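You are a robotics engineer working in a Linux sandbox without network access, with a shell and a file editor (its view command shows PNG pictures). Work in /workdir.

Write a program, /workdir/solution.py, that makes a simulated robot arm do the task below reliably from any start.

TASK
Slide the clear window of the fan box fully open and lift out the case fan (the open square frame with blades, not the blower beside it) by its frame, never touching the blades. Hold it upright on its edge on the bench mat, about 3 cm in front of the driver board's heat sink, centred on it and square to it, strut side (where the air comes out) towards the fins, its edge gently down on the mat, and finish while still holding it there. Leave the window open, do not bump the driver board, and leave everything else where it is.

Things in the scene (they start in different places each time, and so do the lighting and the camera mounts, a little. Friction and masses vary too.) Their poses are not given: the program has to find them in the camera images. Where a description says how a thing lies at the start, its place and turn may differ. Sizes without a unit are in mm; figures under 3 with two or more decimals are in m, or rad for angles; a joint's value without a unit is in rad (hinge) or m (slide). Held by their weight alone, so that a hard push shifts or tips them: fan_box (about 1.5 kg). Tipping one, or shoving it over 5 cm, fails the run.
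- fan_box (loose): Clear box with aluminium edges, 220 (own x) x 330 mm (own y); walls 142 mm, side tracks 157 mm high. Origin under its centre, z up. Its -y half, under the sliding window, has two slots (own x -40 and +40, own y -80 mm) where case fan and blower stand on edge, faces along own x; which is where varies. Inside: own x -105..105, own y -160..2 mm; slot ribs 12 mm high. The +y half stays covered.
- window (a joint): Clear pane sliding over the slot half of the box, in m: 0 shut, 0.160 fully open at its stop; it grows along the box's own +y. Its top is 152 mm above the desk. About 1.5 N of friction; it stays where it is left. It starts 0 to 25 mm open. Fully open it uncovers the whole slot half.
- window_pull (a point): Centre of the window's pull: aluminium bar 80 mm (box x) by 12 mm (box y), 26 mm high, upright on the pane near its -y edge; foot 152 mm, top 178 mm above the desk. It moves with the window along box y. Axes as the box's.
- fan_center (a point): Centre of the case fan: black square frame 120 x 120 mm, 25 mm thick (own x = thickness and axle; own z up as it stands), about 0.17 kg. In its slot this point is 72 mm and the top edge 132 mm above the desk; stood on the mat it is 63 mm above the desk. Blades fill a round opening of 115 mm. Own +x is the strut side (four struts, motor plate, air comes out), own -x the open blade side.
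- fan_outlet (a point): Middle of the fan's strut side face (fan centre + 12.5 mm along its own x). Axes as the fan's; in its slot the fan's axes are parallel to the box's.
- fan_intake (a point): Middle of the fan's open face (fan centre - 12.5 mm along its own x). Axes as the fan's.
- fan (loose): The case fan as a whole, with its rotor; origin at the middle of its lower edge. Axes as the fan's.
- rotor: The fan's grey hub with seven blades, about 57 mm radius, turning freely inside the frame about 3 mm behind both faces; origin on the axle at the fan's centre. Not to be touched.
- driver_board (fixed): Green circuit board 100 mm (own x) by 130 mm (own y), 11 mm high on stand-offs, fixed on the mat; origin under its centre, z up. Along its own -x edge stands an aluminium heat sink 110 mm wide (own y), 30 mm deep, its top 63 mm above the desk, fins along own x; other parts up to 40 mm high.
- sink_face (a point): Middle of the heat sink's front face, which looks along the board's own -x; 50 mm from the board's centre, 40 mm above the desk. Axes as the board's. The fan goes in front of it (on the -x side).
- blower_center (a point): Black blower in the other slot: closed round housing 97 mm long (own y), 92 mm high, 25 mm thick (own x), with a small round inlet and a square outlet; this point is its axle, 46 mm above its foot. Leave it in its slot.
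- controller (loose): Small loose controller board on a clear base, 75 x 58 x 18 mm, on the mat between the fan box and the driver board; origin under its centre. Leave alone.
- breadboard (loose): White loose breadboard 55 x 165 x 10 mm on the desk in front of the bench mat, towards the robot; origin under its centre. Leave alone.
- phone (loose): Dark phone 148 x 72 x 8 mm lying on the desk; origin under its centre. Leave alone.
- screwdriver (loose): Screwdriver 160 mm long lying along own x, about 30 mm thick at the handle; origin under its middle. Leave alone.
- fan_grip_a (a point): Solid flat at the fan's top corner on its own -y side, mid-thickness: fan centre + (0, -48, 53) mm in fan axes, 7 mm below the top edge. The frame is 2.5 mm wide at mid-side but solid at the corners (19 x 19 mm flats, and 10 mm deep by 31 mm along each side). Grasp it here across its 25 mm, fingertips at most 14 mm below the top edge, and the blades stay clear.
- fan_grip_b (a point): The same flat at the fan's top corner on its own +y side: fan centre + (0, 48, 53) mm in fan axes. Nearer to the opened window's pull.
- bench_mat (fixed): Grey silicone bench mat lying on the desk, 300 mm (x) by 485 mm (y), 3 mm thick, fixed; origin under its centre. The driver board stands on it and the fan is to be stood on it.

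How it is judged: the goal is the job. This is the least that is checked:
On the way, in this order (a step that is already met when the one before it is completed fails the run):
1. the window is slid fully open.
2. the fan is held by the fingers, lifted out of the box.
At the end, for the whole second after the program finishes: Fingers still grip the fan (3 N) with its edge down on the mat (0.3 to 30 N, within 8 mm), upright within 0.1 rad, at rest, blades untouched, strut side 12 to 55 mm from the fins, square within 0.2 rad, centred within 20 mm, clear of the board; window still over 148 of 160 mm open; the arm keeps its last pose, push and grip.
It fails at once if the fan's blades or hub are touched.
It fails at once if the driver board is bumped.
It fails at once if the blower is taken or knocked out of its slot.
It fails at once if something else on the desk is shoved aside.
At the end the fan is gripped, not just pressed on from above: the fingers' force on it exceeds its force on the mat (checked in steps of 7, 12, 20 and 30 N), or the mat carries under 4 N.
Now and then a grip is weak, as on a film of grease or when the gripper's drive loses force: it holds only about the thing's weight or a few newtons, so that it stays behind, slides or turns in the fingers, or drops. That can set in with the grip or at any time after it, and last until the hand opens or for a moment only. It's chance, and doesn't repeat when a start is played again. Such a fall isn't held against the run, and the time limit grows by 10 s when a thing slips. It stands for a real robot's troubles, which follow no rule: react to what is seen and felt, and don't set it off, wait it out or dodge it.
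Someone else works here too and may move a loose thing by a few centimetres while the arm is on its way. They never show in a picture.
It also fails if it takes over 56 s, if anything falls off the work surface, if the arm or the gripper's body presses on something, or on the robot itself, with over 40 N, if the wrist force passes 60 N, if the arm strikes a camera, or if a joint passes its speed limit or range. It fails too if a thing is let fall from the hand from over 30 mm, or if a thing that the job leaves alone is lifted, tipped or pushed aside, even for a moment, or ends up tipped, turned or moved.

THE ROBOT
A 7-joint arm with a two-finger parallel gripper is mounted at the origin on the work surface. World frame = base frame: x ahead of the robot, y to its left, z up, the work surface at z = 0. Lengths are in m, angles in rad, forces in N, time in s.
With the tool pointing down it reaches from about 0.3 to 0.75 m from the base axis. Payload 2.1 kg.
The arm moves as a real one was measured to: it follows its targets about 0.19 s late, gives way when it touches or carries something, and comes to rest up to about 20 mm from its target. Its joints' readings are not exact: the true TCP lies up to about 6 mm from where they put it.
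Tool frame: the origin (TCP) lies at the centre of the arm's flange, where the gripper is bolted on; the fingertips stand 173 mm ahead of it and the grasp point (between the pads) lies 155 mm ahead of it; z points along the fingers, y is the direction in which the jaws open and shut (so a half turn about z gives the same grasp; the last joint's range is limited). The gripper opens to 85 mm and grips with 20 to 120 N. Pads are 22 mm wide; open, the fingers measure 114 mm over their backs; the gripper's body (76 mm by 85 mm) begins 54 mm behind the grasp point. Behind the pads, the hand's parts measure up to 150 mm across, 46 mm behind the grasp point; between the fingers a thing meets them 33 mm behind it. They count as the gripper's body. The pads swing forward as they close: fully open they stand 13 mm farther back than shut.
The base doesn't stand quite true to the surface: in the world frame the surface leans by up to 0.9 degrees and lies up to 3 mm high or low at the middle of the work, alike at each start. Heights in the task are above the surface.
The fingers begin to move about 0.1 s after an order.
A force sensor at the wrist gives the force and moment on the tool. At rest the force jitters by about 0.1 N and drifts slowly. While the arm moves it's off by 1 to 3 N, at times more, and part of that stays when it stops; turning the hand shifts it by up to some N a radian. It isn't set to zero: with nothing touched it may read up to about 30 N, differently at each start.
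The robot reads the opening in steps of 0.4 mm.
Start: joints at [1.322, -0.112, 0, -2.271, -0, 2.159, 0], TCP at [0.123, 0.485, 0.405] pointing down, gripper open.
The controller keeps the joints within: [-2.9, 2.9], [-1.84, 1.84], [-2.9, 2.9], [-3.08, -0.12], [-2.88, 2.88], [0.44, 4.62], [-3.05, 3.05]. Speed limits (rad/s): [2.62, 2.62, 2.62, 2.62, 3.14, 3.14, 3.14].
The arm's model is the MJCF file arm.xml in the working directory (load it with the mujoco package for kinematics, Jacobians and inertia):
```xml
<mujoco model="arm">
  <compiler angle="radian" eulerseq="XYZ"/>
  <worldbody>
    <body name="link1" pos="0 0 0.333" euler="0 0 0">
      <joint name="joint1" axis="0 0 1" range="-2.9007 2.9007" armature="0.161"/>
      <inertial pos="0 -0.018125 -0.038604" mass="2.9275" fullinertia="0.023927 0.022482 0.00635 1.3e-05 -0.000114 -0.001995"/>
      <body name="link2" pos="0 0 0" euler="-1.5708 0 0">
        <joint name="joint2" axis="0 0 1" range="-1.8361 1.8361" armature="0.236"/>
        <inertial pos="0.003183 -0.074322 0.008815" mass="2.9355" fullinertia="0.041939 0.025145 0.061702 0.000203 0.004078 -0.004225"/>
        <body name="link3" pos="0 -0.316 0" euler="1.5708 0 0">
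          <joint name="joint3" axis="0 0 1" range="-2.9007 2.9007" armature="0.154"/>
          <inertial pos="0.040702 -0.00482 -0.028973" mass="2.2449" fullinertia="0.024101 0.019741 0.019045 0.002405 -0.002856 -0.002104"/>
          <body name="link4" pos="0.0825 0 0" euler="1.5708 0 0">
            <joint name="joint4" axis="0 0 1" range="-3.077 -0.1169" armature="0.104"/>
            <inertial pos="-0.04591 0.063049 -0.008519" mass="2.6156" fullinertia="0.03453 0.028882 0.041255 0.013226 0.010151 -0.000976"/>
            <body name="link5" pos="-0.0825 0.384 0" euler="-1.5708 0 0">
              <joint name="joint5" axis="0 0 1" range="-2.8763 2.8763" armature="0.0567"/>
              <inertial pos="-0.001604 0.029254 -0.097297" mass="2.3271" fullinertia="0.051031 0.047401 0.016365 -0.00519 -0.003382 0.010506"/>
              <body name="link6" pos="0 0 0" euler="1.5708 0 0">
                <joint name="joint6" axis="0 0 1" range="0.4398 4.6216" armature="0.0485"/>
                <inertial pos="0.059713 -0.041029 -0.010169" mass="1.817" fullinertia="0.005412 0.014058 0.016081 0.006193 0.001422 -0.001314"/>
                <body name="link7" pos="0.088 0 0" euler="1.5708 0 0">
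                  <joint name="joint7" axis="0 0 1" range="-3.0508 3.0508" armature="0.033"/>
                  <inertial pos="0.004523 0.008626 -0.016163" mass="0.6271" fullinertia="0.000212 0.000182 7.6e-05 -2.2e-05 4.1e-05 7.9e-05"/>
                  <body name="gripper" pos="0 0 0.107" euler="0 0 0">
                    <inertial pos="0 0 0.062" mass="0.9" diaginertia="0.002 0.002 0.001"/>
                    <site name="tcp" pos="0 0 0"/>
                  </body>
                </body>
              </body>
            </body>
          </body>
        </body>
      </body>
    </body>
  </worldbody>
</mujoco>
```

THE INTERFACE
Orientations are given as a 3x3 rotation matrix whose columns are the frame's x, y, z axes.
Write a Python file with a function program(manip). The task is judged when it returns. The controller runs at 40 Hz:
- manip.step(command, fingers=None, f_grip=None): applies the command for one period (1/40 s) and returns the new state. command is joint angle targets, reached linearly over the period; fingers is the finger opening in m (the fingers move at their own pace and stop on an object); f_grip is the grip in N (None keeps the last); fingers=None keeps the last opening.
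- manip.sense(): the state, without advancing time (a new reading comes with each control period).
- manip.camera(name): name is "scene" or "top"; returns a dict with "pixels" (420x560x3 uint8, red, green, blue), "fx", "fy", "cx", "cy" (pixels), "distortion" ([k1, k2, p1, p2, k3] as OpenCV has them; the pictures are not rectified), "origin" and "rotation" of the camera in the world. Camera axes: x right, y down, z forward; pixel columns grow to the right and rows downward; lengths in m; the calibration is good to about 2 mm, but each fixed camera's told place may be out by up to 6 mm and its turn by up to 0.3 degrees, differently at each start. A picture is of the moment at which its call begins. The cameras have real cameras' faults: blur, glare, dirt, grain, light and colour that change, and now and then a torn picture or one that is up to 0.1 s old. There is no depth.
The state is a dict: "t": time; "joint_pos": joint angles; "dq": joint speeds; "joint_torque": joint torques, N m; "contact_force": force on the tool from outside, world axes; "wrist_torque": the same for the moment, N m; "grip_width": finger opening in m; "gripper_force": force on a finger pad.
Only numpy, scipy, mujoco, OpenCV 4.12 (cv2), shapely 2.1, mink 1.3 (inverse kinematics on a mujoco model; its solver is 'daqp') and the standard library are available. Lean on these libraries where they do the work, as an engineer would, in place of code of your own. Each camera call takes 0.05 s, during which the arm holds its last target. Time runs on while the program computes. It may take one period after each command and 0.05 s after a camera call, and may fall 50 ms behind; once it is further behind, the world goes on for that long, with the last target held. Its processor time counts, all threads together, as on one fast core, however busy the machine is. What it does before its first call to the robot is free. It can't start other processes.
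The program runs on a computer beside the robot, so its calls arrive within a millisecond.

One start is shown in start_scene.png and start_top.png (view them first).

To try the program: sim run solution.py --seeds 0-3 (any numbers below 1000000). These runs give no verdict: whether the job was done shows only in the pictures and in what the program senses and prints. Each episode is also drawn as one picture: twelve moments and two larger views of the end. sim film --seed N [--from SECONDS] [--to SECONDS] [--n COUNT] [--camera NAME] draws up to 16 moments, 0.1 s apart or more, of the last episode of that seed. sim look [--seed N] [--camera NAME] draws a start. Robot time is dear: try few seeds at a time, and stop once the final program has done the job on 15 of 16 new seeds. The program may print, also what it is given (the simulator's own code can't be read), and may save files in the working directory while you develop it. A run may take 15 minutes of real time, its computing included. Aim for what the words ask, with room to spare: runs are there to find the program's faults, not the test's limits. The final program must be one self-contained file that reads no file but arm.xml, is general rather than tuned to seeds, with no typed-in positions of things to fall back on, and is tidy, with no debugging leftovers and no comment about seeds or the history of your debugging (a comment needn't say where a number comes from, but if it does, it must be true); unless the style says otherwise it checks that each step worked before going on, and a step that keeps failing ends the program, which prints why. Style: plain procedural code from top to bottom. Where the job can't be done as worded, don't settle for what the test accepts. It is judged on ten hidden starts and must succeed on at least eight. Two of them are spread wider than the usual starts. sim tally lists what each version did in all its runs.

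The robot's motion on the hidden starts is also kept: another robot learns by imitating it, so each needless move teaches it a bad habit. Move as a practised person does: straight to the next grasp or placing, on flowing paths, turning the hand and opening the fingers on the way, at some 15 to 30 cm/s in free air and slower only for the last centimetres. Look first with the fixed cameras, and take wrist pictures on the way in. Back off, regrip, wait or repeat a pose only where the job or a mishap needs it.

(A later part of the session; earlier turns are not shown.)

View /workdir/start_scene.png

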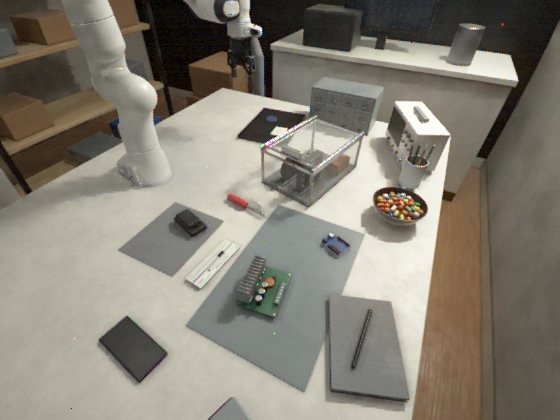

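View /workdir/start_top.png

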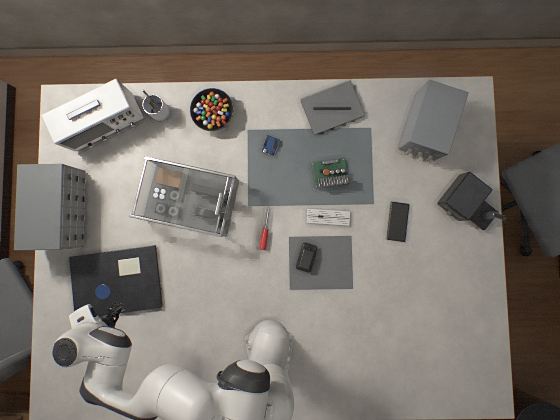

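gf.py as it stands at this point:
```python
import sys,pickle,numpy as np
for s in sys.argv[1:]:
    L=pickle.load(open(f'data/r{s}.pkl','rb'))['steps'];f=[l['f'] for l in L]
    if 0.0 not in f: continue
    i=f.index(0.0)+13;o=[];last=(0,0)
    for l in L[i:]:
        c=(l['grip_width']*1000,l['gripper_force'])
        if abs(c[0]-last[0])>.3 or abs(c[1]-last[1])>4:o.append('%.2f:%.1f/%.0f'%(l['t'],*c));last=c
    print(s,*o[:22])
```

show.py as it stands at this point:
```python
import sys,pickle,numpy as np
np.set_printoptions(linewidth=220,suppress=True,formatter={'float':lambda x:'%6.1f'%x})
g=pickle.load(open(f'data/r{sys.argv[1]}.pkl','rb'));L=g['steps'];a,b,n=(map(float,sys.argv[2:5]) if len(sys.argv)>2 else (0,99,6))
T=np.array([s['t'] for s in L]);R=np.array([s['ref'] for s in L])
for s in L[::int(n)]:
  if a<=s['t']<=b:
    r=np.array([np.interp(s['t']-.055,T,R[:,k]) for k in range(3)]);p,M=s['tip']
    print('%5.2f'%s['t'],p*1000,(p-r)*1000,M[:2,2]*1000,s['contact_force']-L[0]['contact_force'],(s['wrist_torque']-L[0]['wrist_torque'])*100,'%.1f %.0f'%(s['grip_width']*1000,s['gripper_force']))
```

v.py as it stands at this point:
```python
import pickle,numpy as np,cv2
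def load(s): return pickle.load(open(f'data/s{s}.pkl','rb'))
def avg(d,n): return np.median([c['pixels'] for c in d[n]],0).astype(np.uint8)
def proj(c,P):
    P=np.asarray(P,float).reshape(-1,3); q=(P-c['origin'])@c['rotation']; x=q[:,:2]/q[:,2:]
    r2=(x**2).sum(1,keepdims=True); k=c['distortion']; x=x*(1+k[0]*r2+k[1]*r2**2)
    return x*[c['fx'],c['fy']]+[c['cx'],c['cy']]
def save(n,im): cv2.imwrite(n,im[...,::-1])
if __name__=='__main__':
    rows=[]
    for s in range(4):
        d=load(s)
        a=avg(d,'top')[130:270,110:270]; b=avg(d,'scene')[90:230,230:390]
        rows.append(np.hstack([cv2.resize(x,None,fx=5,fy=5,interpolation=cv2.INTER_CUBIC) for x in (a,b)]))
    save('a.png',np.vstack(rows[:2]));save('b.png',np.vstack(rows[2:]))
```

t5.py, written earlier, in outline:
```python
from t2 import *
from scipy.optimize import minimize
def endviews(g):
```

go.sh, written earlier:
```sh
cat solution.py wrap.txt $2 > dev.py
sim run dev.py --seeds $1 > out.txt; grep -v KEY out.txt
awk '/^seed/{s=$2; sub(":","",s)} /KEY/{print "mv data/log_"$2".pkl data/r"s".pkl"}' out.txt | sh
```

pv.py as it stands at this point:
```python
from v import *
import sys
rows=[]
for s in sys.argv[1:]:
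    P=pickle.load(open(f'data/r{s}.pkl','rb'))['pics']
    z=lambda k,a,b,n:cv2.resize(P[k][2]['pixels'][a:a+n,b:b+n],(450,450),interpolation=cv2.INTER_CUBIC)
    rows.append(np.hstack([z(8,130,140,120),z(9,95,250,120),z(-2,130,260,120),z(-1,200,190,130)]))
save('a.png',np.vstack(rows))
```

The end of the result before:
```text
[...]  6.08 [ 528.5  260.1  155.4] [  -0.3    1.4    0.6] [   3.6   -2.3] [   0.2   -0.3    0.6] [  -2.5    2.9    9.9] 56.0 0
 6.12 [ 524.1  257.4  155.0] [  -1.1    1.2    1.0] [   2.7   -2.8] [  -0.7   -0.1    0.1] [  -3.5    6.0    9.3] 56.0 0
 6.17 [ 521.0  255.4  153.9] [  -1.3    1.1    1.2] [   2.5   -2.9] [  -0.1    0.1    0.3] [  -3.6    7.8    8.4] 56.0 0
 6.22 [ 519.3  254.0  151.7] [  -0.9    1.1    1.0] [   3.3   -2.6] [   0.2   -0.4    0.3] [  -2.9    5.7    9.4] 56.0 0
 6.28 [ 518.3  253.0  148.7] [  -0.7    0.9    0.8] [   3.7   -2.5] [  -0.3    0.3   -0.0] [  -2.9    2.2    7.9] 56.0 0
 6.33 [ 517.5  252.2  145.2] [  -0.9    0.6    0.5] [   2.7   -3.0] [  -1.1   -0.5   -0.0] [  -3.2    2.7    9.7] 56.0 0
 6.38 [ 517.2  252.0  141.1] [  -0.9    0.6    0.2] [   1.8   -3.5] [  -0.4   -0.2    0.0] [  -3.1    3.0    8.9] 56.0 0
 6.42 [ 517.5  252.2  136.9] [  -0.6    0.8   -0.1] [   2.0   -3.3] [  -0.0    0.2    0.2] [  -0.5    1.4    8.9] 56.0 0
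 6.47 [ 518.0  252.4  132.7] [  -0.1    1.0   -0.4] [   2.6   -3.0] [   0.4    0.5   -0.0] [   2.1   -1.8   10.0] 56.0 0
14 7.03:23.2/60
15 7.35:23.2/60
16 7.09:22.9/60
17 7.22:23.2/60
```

```bash
cd /workdir; cat > inj.sh <<'E'
# seed, ticks after closing, length, opening
cat > inj.txt <<F
def _inject(f, g, log):
    if f == 0.0 and 'c' not in log: log['c'] = len(log['steps'])
    if 'c' in log and f != 0.0: log['over'] = 1
    if 'c' in log and 'over' not in log and $2 <= len(log['steps']) - log['c'] < $2 + $3: return $4, g
    return f, g
F
sh go.sh $1 inj.txt | grep -v -e survey -e track_box; python gf.py $1
E
sh inj.sh 18 95 6 0.0243; sh inj.sh 19 16 200 0.0255
```

```text
seed 18: ran (14.7 s, 0.12 s of it while the program computed)
  peaks (forces smoothed over 0.04 s; joint_speed as a share of its limit): {'wrist_N': 7.91, 'joint_speed': 0.23}
  printed:
     5.72 open_window [ 0.6285  0.2832 -0.3866] miss 0.9 desk -0.8
     8.40 lift_fan True moment 0.065 w 23.2
    12.10 lower_to_mat True h 2.0 F 2.9 grip 110
    Done: the window is open and the fan is held on the mat in front of the heat sink.
seed 18 drawn, picture: /workdir/pics/film_45_18.png
1 run
18 7.25:23.2/61 9.40:24.3/28 9.43:24.3/23 9.55:22.9/70 9.57:21.8/111
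seed 19: ran (17.39 s, 0.09 s of it while the program computed)
  peaks (forces smoothed over 0.04 s; joint_speed as a share of its limit): {'wrist_N': 16.29, 'joint_speed': 0.44}
  printed:
     5.34 open_window [ 0.5643  0.3396 -0.4316] miss 0.1 desk 0.1
    The grip is giving way; setting the fan back to grip it afresh.
     8.27 lift_fan False moment 0.006 w 56.0
    The fan is not in the fingers; looking for it.
    DBG in box [ 0.0431 -0.0538  0.    ] 0.07 0.56145746
    The fan is not in the fingers; looking for it.
    DBG in box [ 0.0504 -0.0532  0.    ] 0.19499999999999998 0.38757953
    Stopped: cannot keep hold of the fan
seed 19 drawn, picture: /workdir/pics/film_46_19.png
1 run
19 6.87:23.2/59 7.04:25.0/10 7.07:25.3/2 7.87:25.3/15 7.89:25.3/1 7.99:27.8/0 8.02:31.3/0 8.04:35.2/0 8.07:38.7/0 8.09:42.6/0 8.12:46.1/0 8.14:50.0/0 8.17:53.5/0 8.19:55.6/0 8.22:56.0/0 11.47:56.0/13 11.49:56.0/1 14.59:56.0/21 14.62:56.0/1 14.67:56.0/6 14.72:56.0/0
```

```bash
cd /workdir; python show.py 19 6.9 8.4 2; python show.py 19 11.2 11.7 2; cat > pp.py <<'E'
from v import *
import sys
P=pickle.load(open(f'data/r{sys.argv[1]}.pkl','rb'))['pics'];print([(i,round(p[0],1),p[1][0]) for i,p in enumerate(P)])
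ims=[cv2.resize(P[int(k)][2]['pixels'][120:270,120:320] if P[int(k)][1]=='top' else P[int(k)][2]['pixels'][100:250,210:410],None,fx=4,fy=4,interpolation=cv2.INTER_CUBIC) for k in sys.argv[2:]]
save('a.png',np.vstack([np.hstack(ims[i:i+2]) for i in range(0,len(ims),2)]))
E
python pp.py 19 12 15 20 23
```

View /workdir/a.png

```text
 6.92 [ 588.5  296.1  121.7] [   0.4    0.5    1.6] [   0.9    2.3] [   0.3    0.1    1.2] [   3.0   -7.5    4.5] 23.2 60
 6.97 [ 588.4  296.2  121.7] [   0.4    0.6    1.6] [   0.8    2.5] [   0.6   -0.2    1.1] [  -6.6  -14.5    3.5] 23.2 60
 7.02 [ 588.4  296.2  121.7] [   0.4    0.6    1.6] [   0.8    2.5] [   0.6   -0.1    1.2] [  -5.9  -14.1    4.4] 23.2 60
 7.07 [ 588.3  296.2  121.6] [   0.3    0.6    1.3] [   0.5    2.4] [   0.6    0.4   -0.1] [  15.0   -6.8    2.9] 25.3 2
 7.12 [ 588.2  296.4  121.5] [   0.2    0.8    0.9] [   0.3    2.7] [  -0.0   -0.1   -0.2] [  -4.2    0.1    4.1] 25.3 1
 7.17 [ 588.1  296.6  121.5] [   0.1    1.0    0.2] [   0.3    2.8] [  -0.1   -0.3   -0.3] [ -10.9    2.0    4.0] 25.3 1
 7.22 [ 588.2  296.5  121.6] [   0.1    0.9   -0.9] [   0.3    2.9] [   0.2   -0.1   -1.0] [  -4.4   -0.8    4.1] 25.3 1
 7.27 [ 588.0  296.3  122.0] [  -0.0    0.7   -2.4] [  -0.4    2.6] [   0.2   -0.6   -2.0] [  -6.7    0.3    5.6] 25.3 2
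 7.32 [ 587.6  296.1  123.0] [  -0.4    0.5   -3.8] [  -2.0    1.9] [  -0.2   -0.3   -2.7] [  -6.3    5.4    4.9] 25.3 1
 7.37 [ 587.5  295.9  125.2] [  -0.6    0.3   -4.5] [  -3.2    1.1] [  -0.1   -0.4   -2.5] [  -9.3    2.4    6.2] 25.3 2
 7.42 [ 587.8  295.9  128.5] [  -0.3    0.3   -4.5] [  -3.0    0.9] [   0.2   -0.7   -2.0] [  -8.0    1.5    5.6] 25.3 2
 7.47 [ 588.2  296.2  132.7] [   0.1    0.6   -4.1] [  -2.1    1.4] [   0.4   -0.3   -1.6] [  -5.4   -0.0    5.0] 25.3 1
 7.52 [ 588.3  296.3  137.4] [   0.3    0.7   -3.6] [  -1.8    1.7] [   0.1   -0.4   -1.2] [  -4.3    1.1    3.8] 25.3 1
 7.57 [ 588.2  296.3  142.9] [   0.1    0.7   -3.2] [  -2.1    1.7] [  -0.1   -0.1   -1.9] [   1.6    0.7    4.4] 25.3 0
 7.62 [ 588.3  296.6  148.6] [   0.0    0.3   11.2] [  -0.7    2.4] [   0.4   -0.3    3.5] [  -0.9   10.3    3.8] 25.3 0
 7.67 [ 588.8  297.0  150.8] [   0.5    0.7   13.5] [   2.5    4.2] [  -0.1   -0.1    2.9] [   2.0    2.5    4.1] 25.3 0
 7.72 [ 588.1  296.8  147.9] [  -0.2    0.5   10.8] [   1.1    3.6] [   0.5    0.5    2.0] [   7.2   -7.4    3.0] 25.3 0
 7.77 [ 586.7  296.1  142.2] [  -1.6   -0.1    5.6] [  -3.0    1.3] [  -0.6   -0.6   -0.3] [  -1.7   10.7    4.0] 25.3 0
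 7.82 [ 586.6  296.0  136.1] [  -1.7   -0.2    0.4] [  -3.4    0.6] [  -0.4   -1.0   -1.1] [  -2.3   11.1    4.9] 25.3 0
 7.87 [ 588.1  296.4  131.5] [  -0.2    0.3   -2.8] [   0.4    1.3] [   0.6   -6.0   23.5] [-210.0  -74.4   -0.6] 25.3 15
 7.92 [ 591.1  295.9  132.1] [   2.8   -0.2   -0.5] [   8.8    1.7] [  -0.0   -0.3    0.8] [   1.7   -0.6    3.3] 25.3 0
 7.97 [ 590.9  295.2  131.7] [   2.9   -1.2    0.1] [   7.7    1.4] [   0.8    0.1    2.2] [  31.8  -25.2    5.7] 25.3 2
 8.02 [ 590.6  295.7  131.5] [   2.5   -0.7   -0.0] [   7.2    1.7] [   0.2   -0.3    0.3] [   1.2    2.6    3.8] 31.3 0
 8.07 [ 589.9  296.7  131.2] [   1.8    0.3   -0.4] [   6.4    2.1] [  -0.3    0.1    0.3] [   1.8    4.8    2.7] 38.7 0
 8.12 [ 589.4  297.4  130.8] [   1.3    1.0   -0.7] [   5.6    2.4] [  -0.3    0.5    0.1] [   4.2    6.1    3.7] 46.1 0
 8.17 [ 589.2  297.6  130.5] [   1.2    1.1   -1.0] [   5.1    2.3] [  -0.1    0.1   -0.1] [   2.6    5.3    4.3] 53.5 0
 8.22 [ 589.2  297.5  130.3] [   1.2    1.0   -1.2] [   4.9    2.2] [   0.0   -0.0   -0.3] [   0.4    4.4    3.7] 56.0 0
 8.27 [ 589.3  297.4  130.3] [   1.2    1.0   -1.2] [   4.9    2.2] [  -0.0   -0.1   -0.1] [   0.4    3.2    3.4] 56.0 0
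 8.32 [ 589.3  297.4  130.3] [   1.2    1.0   -1.2] [   4.9    2.2] [  -0.2   -0.0   -0.1] [   0.6    4.2    4.0] 56.0 0
 8.37 [ 589.2  297.4  130.3] [  -0.0   -0.0   -0.0] [   4.8    2.2] [   0.0   -0.1    0.0] [   0.6    3.1    2.6] 56.0 0
11.22 [ 597.3  321.0  197.6] [  -1.7    0.5   -1.1] [  -0.6   -3.0] [  -0.4   -0.5    0.8] [  -4.9    5.6    1.7] 56.0 0
11.27 [ 597.0  320.8  192.0] [  -1.9    0.9   -1.0] [  -0.3   -2.9] [  -0.0   -0.0    1.0] [  -0.8    4.0    1.7] 56.0 0
11.32 [ 597.2  320.8  186.4] [  -1.8    1.0   -0.7] [   0.0   -2.8] [   0.5    0.6    0.2] [   2.2    2.9    3.0] 56.0 0
11.37 [ 597.4  320.5  180.6] [  -1.5    0.7   -0.5] [   0.1   -2.8] [  -0.3    0.6   -0.4] [   2.6    2.3    1.6] 56.0 0
11.42 [ 597.7  319.9  174.8] [  -1.3    0.1   -0.4] [   0.1   -2.8] [   0.3   -0.3   -0.0] [   1.3    1.8    1.8] 56.0 0
11.47 [ 598.1  319.3  169.6] [  -0.9   -0.5    0.1] [   0.5   -2.3] [  -5.2   -2.5   26.4] [  36.6  252.6   18.1] 56.0 13
11.52 [ 597.5  318.2  166.1] [  -1.5   -1.6    2.0] [  -1.6   -3.5] [  -0.7   -0.4    0.1] [ -10.2    6.7    1.4] 56.0 0
11.57 [ 597.5  317.8  162.8] [  -0.6   -1.5   -6.8] [  -1.4   -3.4] [   0.0   -0.4   -2.1] [   0.9   -6.7    1.6] 56.0 0
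11.62 [ 597.3  317.7  161.8] [  -0.8   -1.6   -7.8] [  -2.8   -4.1] [  -0.5   -0.6   -1.2] [  -5.1    6.9    2.4] 56.0 0
11.67 [ 598.0  318.4  163.5] [  -0.1   -0.9   -6.1] [  -0.1   -2.4] [  -0.1    0.0   -1.2] [  -4.3    5.6    3.7] 56.0 0
[(0, 0.0, 't'), (1, 0.1, 't'), (2, 0.1, 't'), (3, 0.1, 's'), (4, 0.2, 's'), (5, 0.2, 's'), (6, 2.0, 't'), (7, 2.1, 's'), (8, 5.2, 't'), (9, 5.3, 's'), (10, 9.9, 't'), (11, 10.0, 's'), (12, 10.0, 't'), (13, 10.1, 't'), (14, 10.1, 't'), (15, 10.2, 's'), (16, 10.2, 's'), (17, 10.3, 's'), (18, 12.8, 't'), (19, 12.9, 's'), (20, 12.9, 't'), (21, 13.0, 't'), (22, 13.0, 't'), (23, 13.1, 's'), (24, 13.1, 's'), (25, 13.2, 's'), (26, 15.8, 't'), (27, 15.8, 's'), (28, 15.9, 't'), (29, 15.9, 's'), (30, 16.0, 't'), (31, 16.0, 's')]
```

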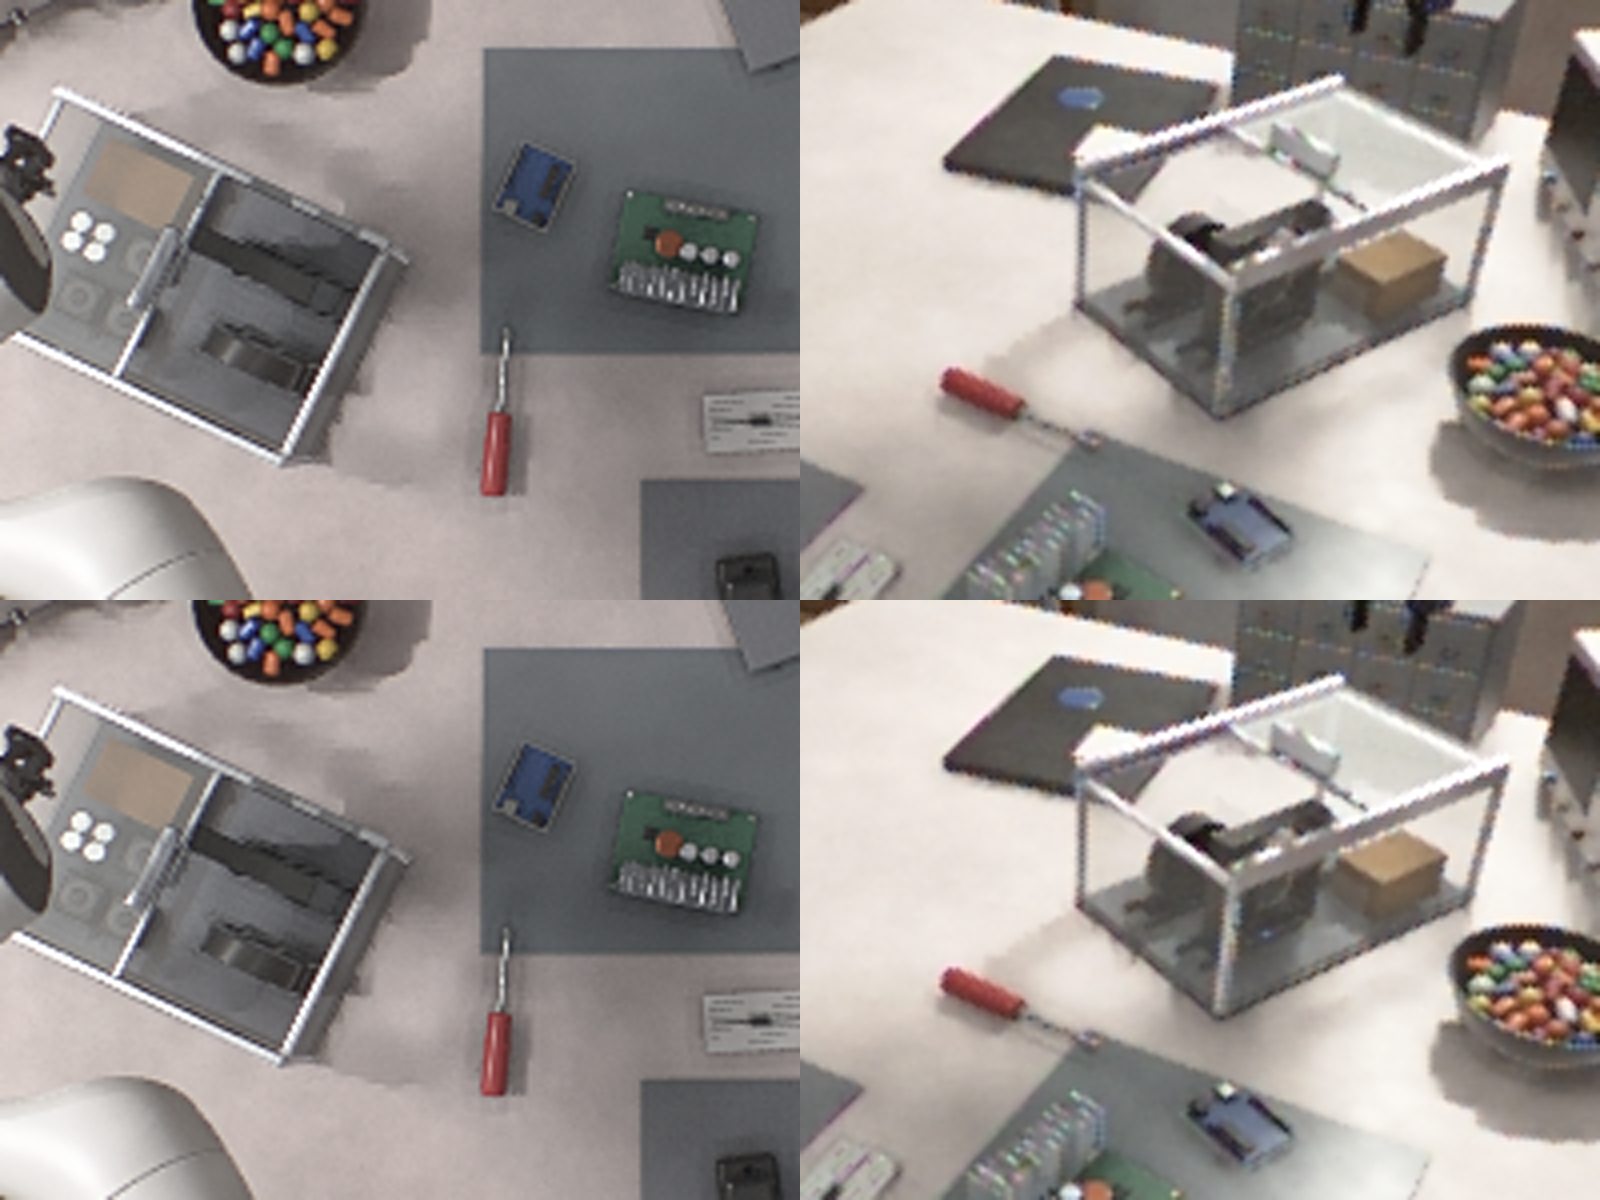

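```bash
cd /workdir; cp data/r19.pkl inj19.pkl; cat > t7.py <<'E'
from t5 import *
P=pickle.load(open('inj19.pkl','rb'))['pics'];S=[]
for a in(12,20): S.append(('inj',[look(fake({n:[p[2] for p in P[a:a+6] if p[1]==n] for n in CAMERAS}),n,True) for n in CAMERAS]))
_,I=pickle.load(open('e1.pkl','rb'));S.append(('e1',[look(fake(I[-1]),n) for n in CAMERAS]))
for s in range(0,18):
    g=pickle.load(open(f'data/r{s}.pkl','rb'));P=g['pics'];S.append((f'stop{s}',[look(fake({'top':[P[8][2]],'scene':[P[9][2]]}),n) for n in CAMERAS],startviews(g)))
for s in range(4,18): S.append((f'empty{s}',endviews(pickle.load(open(f'data/r{s}.pkl','rb')))))
for x in S:
    V=x[1];V0=x[-1];b=find_box(V0[0]);gap=fit_pose(V0[1:],edge_scores,b,.025,0)[0]-b;V[1]['origin']-=gap
    if V0 is not V:V0[1]['origin']-=gap
    sx=fan_slot(*V0,b);slot=shifted(b,sx,SLOT_Y);ys=np.arange(-.022,.0225,.001);o=[shifted(slot,0,y)-slot for y in ys]
    A=np.array([fan_scores(V[0],slot,o,.012),edge_scores(V[0],slot,o,FAN_IN_SLOT_OUTLINE),fan_scores(V[1],slot,o,.012),edge_scores(V[1],slot,o,FAN_IN_SLOT_OUTLINE)]);m=A.mean(0)
    print(x[0],sx,(ys[A.argmax(1)]*1000).round(),A.max(1).round(2),round(ys[m.argmax()]*1000),m.max().round(2))
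E
python t7.py
```

```text
inj 0.04 [20. 21. 19. 20.] [0.33 0.38 0.54 0.3 ] 20 0.39
inj 0.04 [20. 21. 20. 21.] [0.34 0.36 0.5  0.31] 20 0.38
e1 -0.04 [ 6. -1. -3.  1.] [0.7  0.44 0.78 0.34] 0 0.54
stop0 0.04 [2. 0. 5. 3.] [0.7  0.37 0.05 0.32] 1 0.35
stop1 -0.04 [-21. -17.  -1.  -4.] [-0.07  0.2   0.67  0.42] 4 0.26
stop2 -0.04 [  9. -13.   4.   3.] [0.69 0.26 0.72 0.37] 4 0.5
stop3 -0.04 [ 9. -3.  5.  3.] [0.51 0.44 0.93 0.4 ] 3 0.55
stop4 0.04 [ 2.  7. 15.  3.] [0.71 0.4  0.58 0.2 ] 3 0.45
stop5 -0.04 [ 22. -16.  -1.  -5.] [0.08 0.27 0.72 0.39] -3 0.31
stop6 -0.04 [ 3. -2.  5. -1.] [0.36 0.4  0.74 0.36] 3 0.46
stop7 0.04 [4. 7. 9. 7.] [0.87 0.42 0.68 0.25] 7 0.55
stop8 0.04 [-2. -6. -3. -9.] [0.9  0.49 0.56 0.36] -3 0.57
stop9 0.04 [ -2. -10. -12. -11.] [0.63 0.34 0.7  0.33] -13 0.48
stop10 0.04 [1. 0. 4. 3.] [0.62 0.44 0.3  0.23] 2 0.39
stop11 0.04 [7. 7. 3. 2.] [0.82 0.46 0.5  0.15] 6 0.48
stop12 0.04 [7. 5. 8. 1.] [0.83 0.46 0.65 0.19] 5 0.52
stop13 -0.04 [ 19. -20.   2.  -1.] [0.51 0.19 0.83 0.41] 2 0.45
stop14 -0.04 [ -6. -10.   8.   3.] [0.45 0.26 0.79 0.34] -6 0.42
stop15 0.04 [0. 0. 4. 1.] [0.66 0.37 0.68 0.2 ] 1 0.47
stop16 0.04 [-8. -7. -2. -7.] [0.32 0.44 0.34 0.24] -8 0.33
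stop17 0.04 [ 1.  6. 11.  6.] [0.6  0.42 0.71 0.21] 2 0.46
empty4 0.04 [-22. -10.  18. -11.] [-0.19  0.17  0.15 -0.18] -22 -0.06
empty5 -0.04 [ -8. -16.  18.  22.] [0.03 0.19 0.12 0.1 ] -4 0.05
empty6 -0.04 [ 21. -15.  22.  -4.] [-0.21  0.2   0.01  0.06] 22 -0.07
empty7 0.04 [-22.  -5. -19. -12.] [-0.    0.11 -0.25  0.04] -22 -0.06
empty8 0.04 [ -2. -10. -19.   2.] [ 0.24  0.13 -0.25  0.03] -19 -0.0
empty9 0.04 [-21. -11.  18. -22.] [ 0.19  0.26 -0.18  0.02] -18 0.03
empty10 0.04 [  7. -12. -12.  -5.] [ 0.27  0.14 -0.08  0.16] -11 0.1
empty11 0.04 [-22. -12.   1.  22.] [0.08 0.19 0.11 0.03] -22 0.08
empty12 -0.04 [  3. -14.  14. -22.] [0.27 0.14 0.32 0.06] -13 0.17
empty13 -0.04 [-2. -9.  4. -1.] [0.02 0.07 0.07 0.06] -1 0.04
empty14 -0.04 [ -2. -16.  18.   7.] [-0.19  0.2  -0.21 -0.02] -2 -0.08
empty15 0.04 [-22. -14.   3.  -4.] [-0.08  0.09  0.22 -0.08] -3 0.02
empty16 0.04 [ -8. -11.  -1. -12.] [0.41 0.2  0.29 0.12] -8 0.24
empty17 0.04 [ -1. -12.  15. -11.] [ 0.42  0.15 -0.23  0.05] -1 0.06
```

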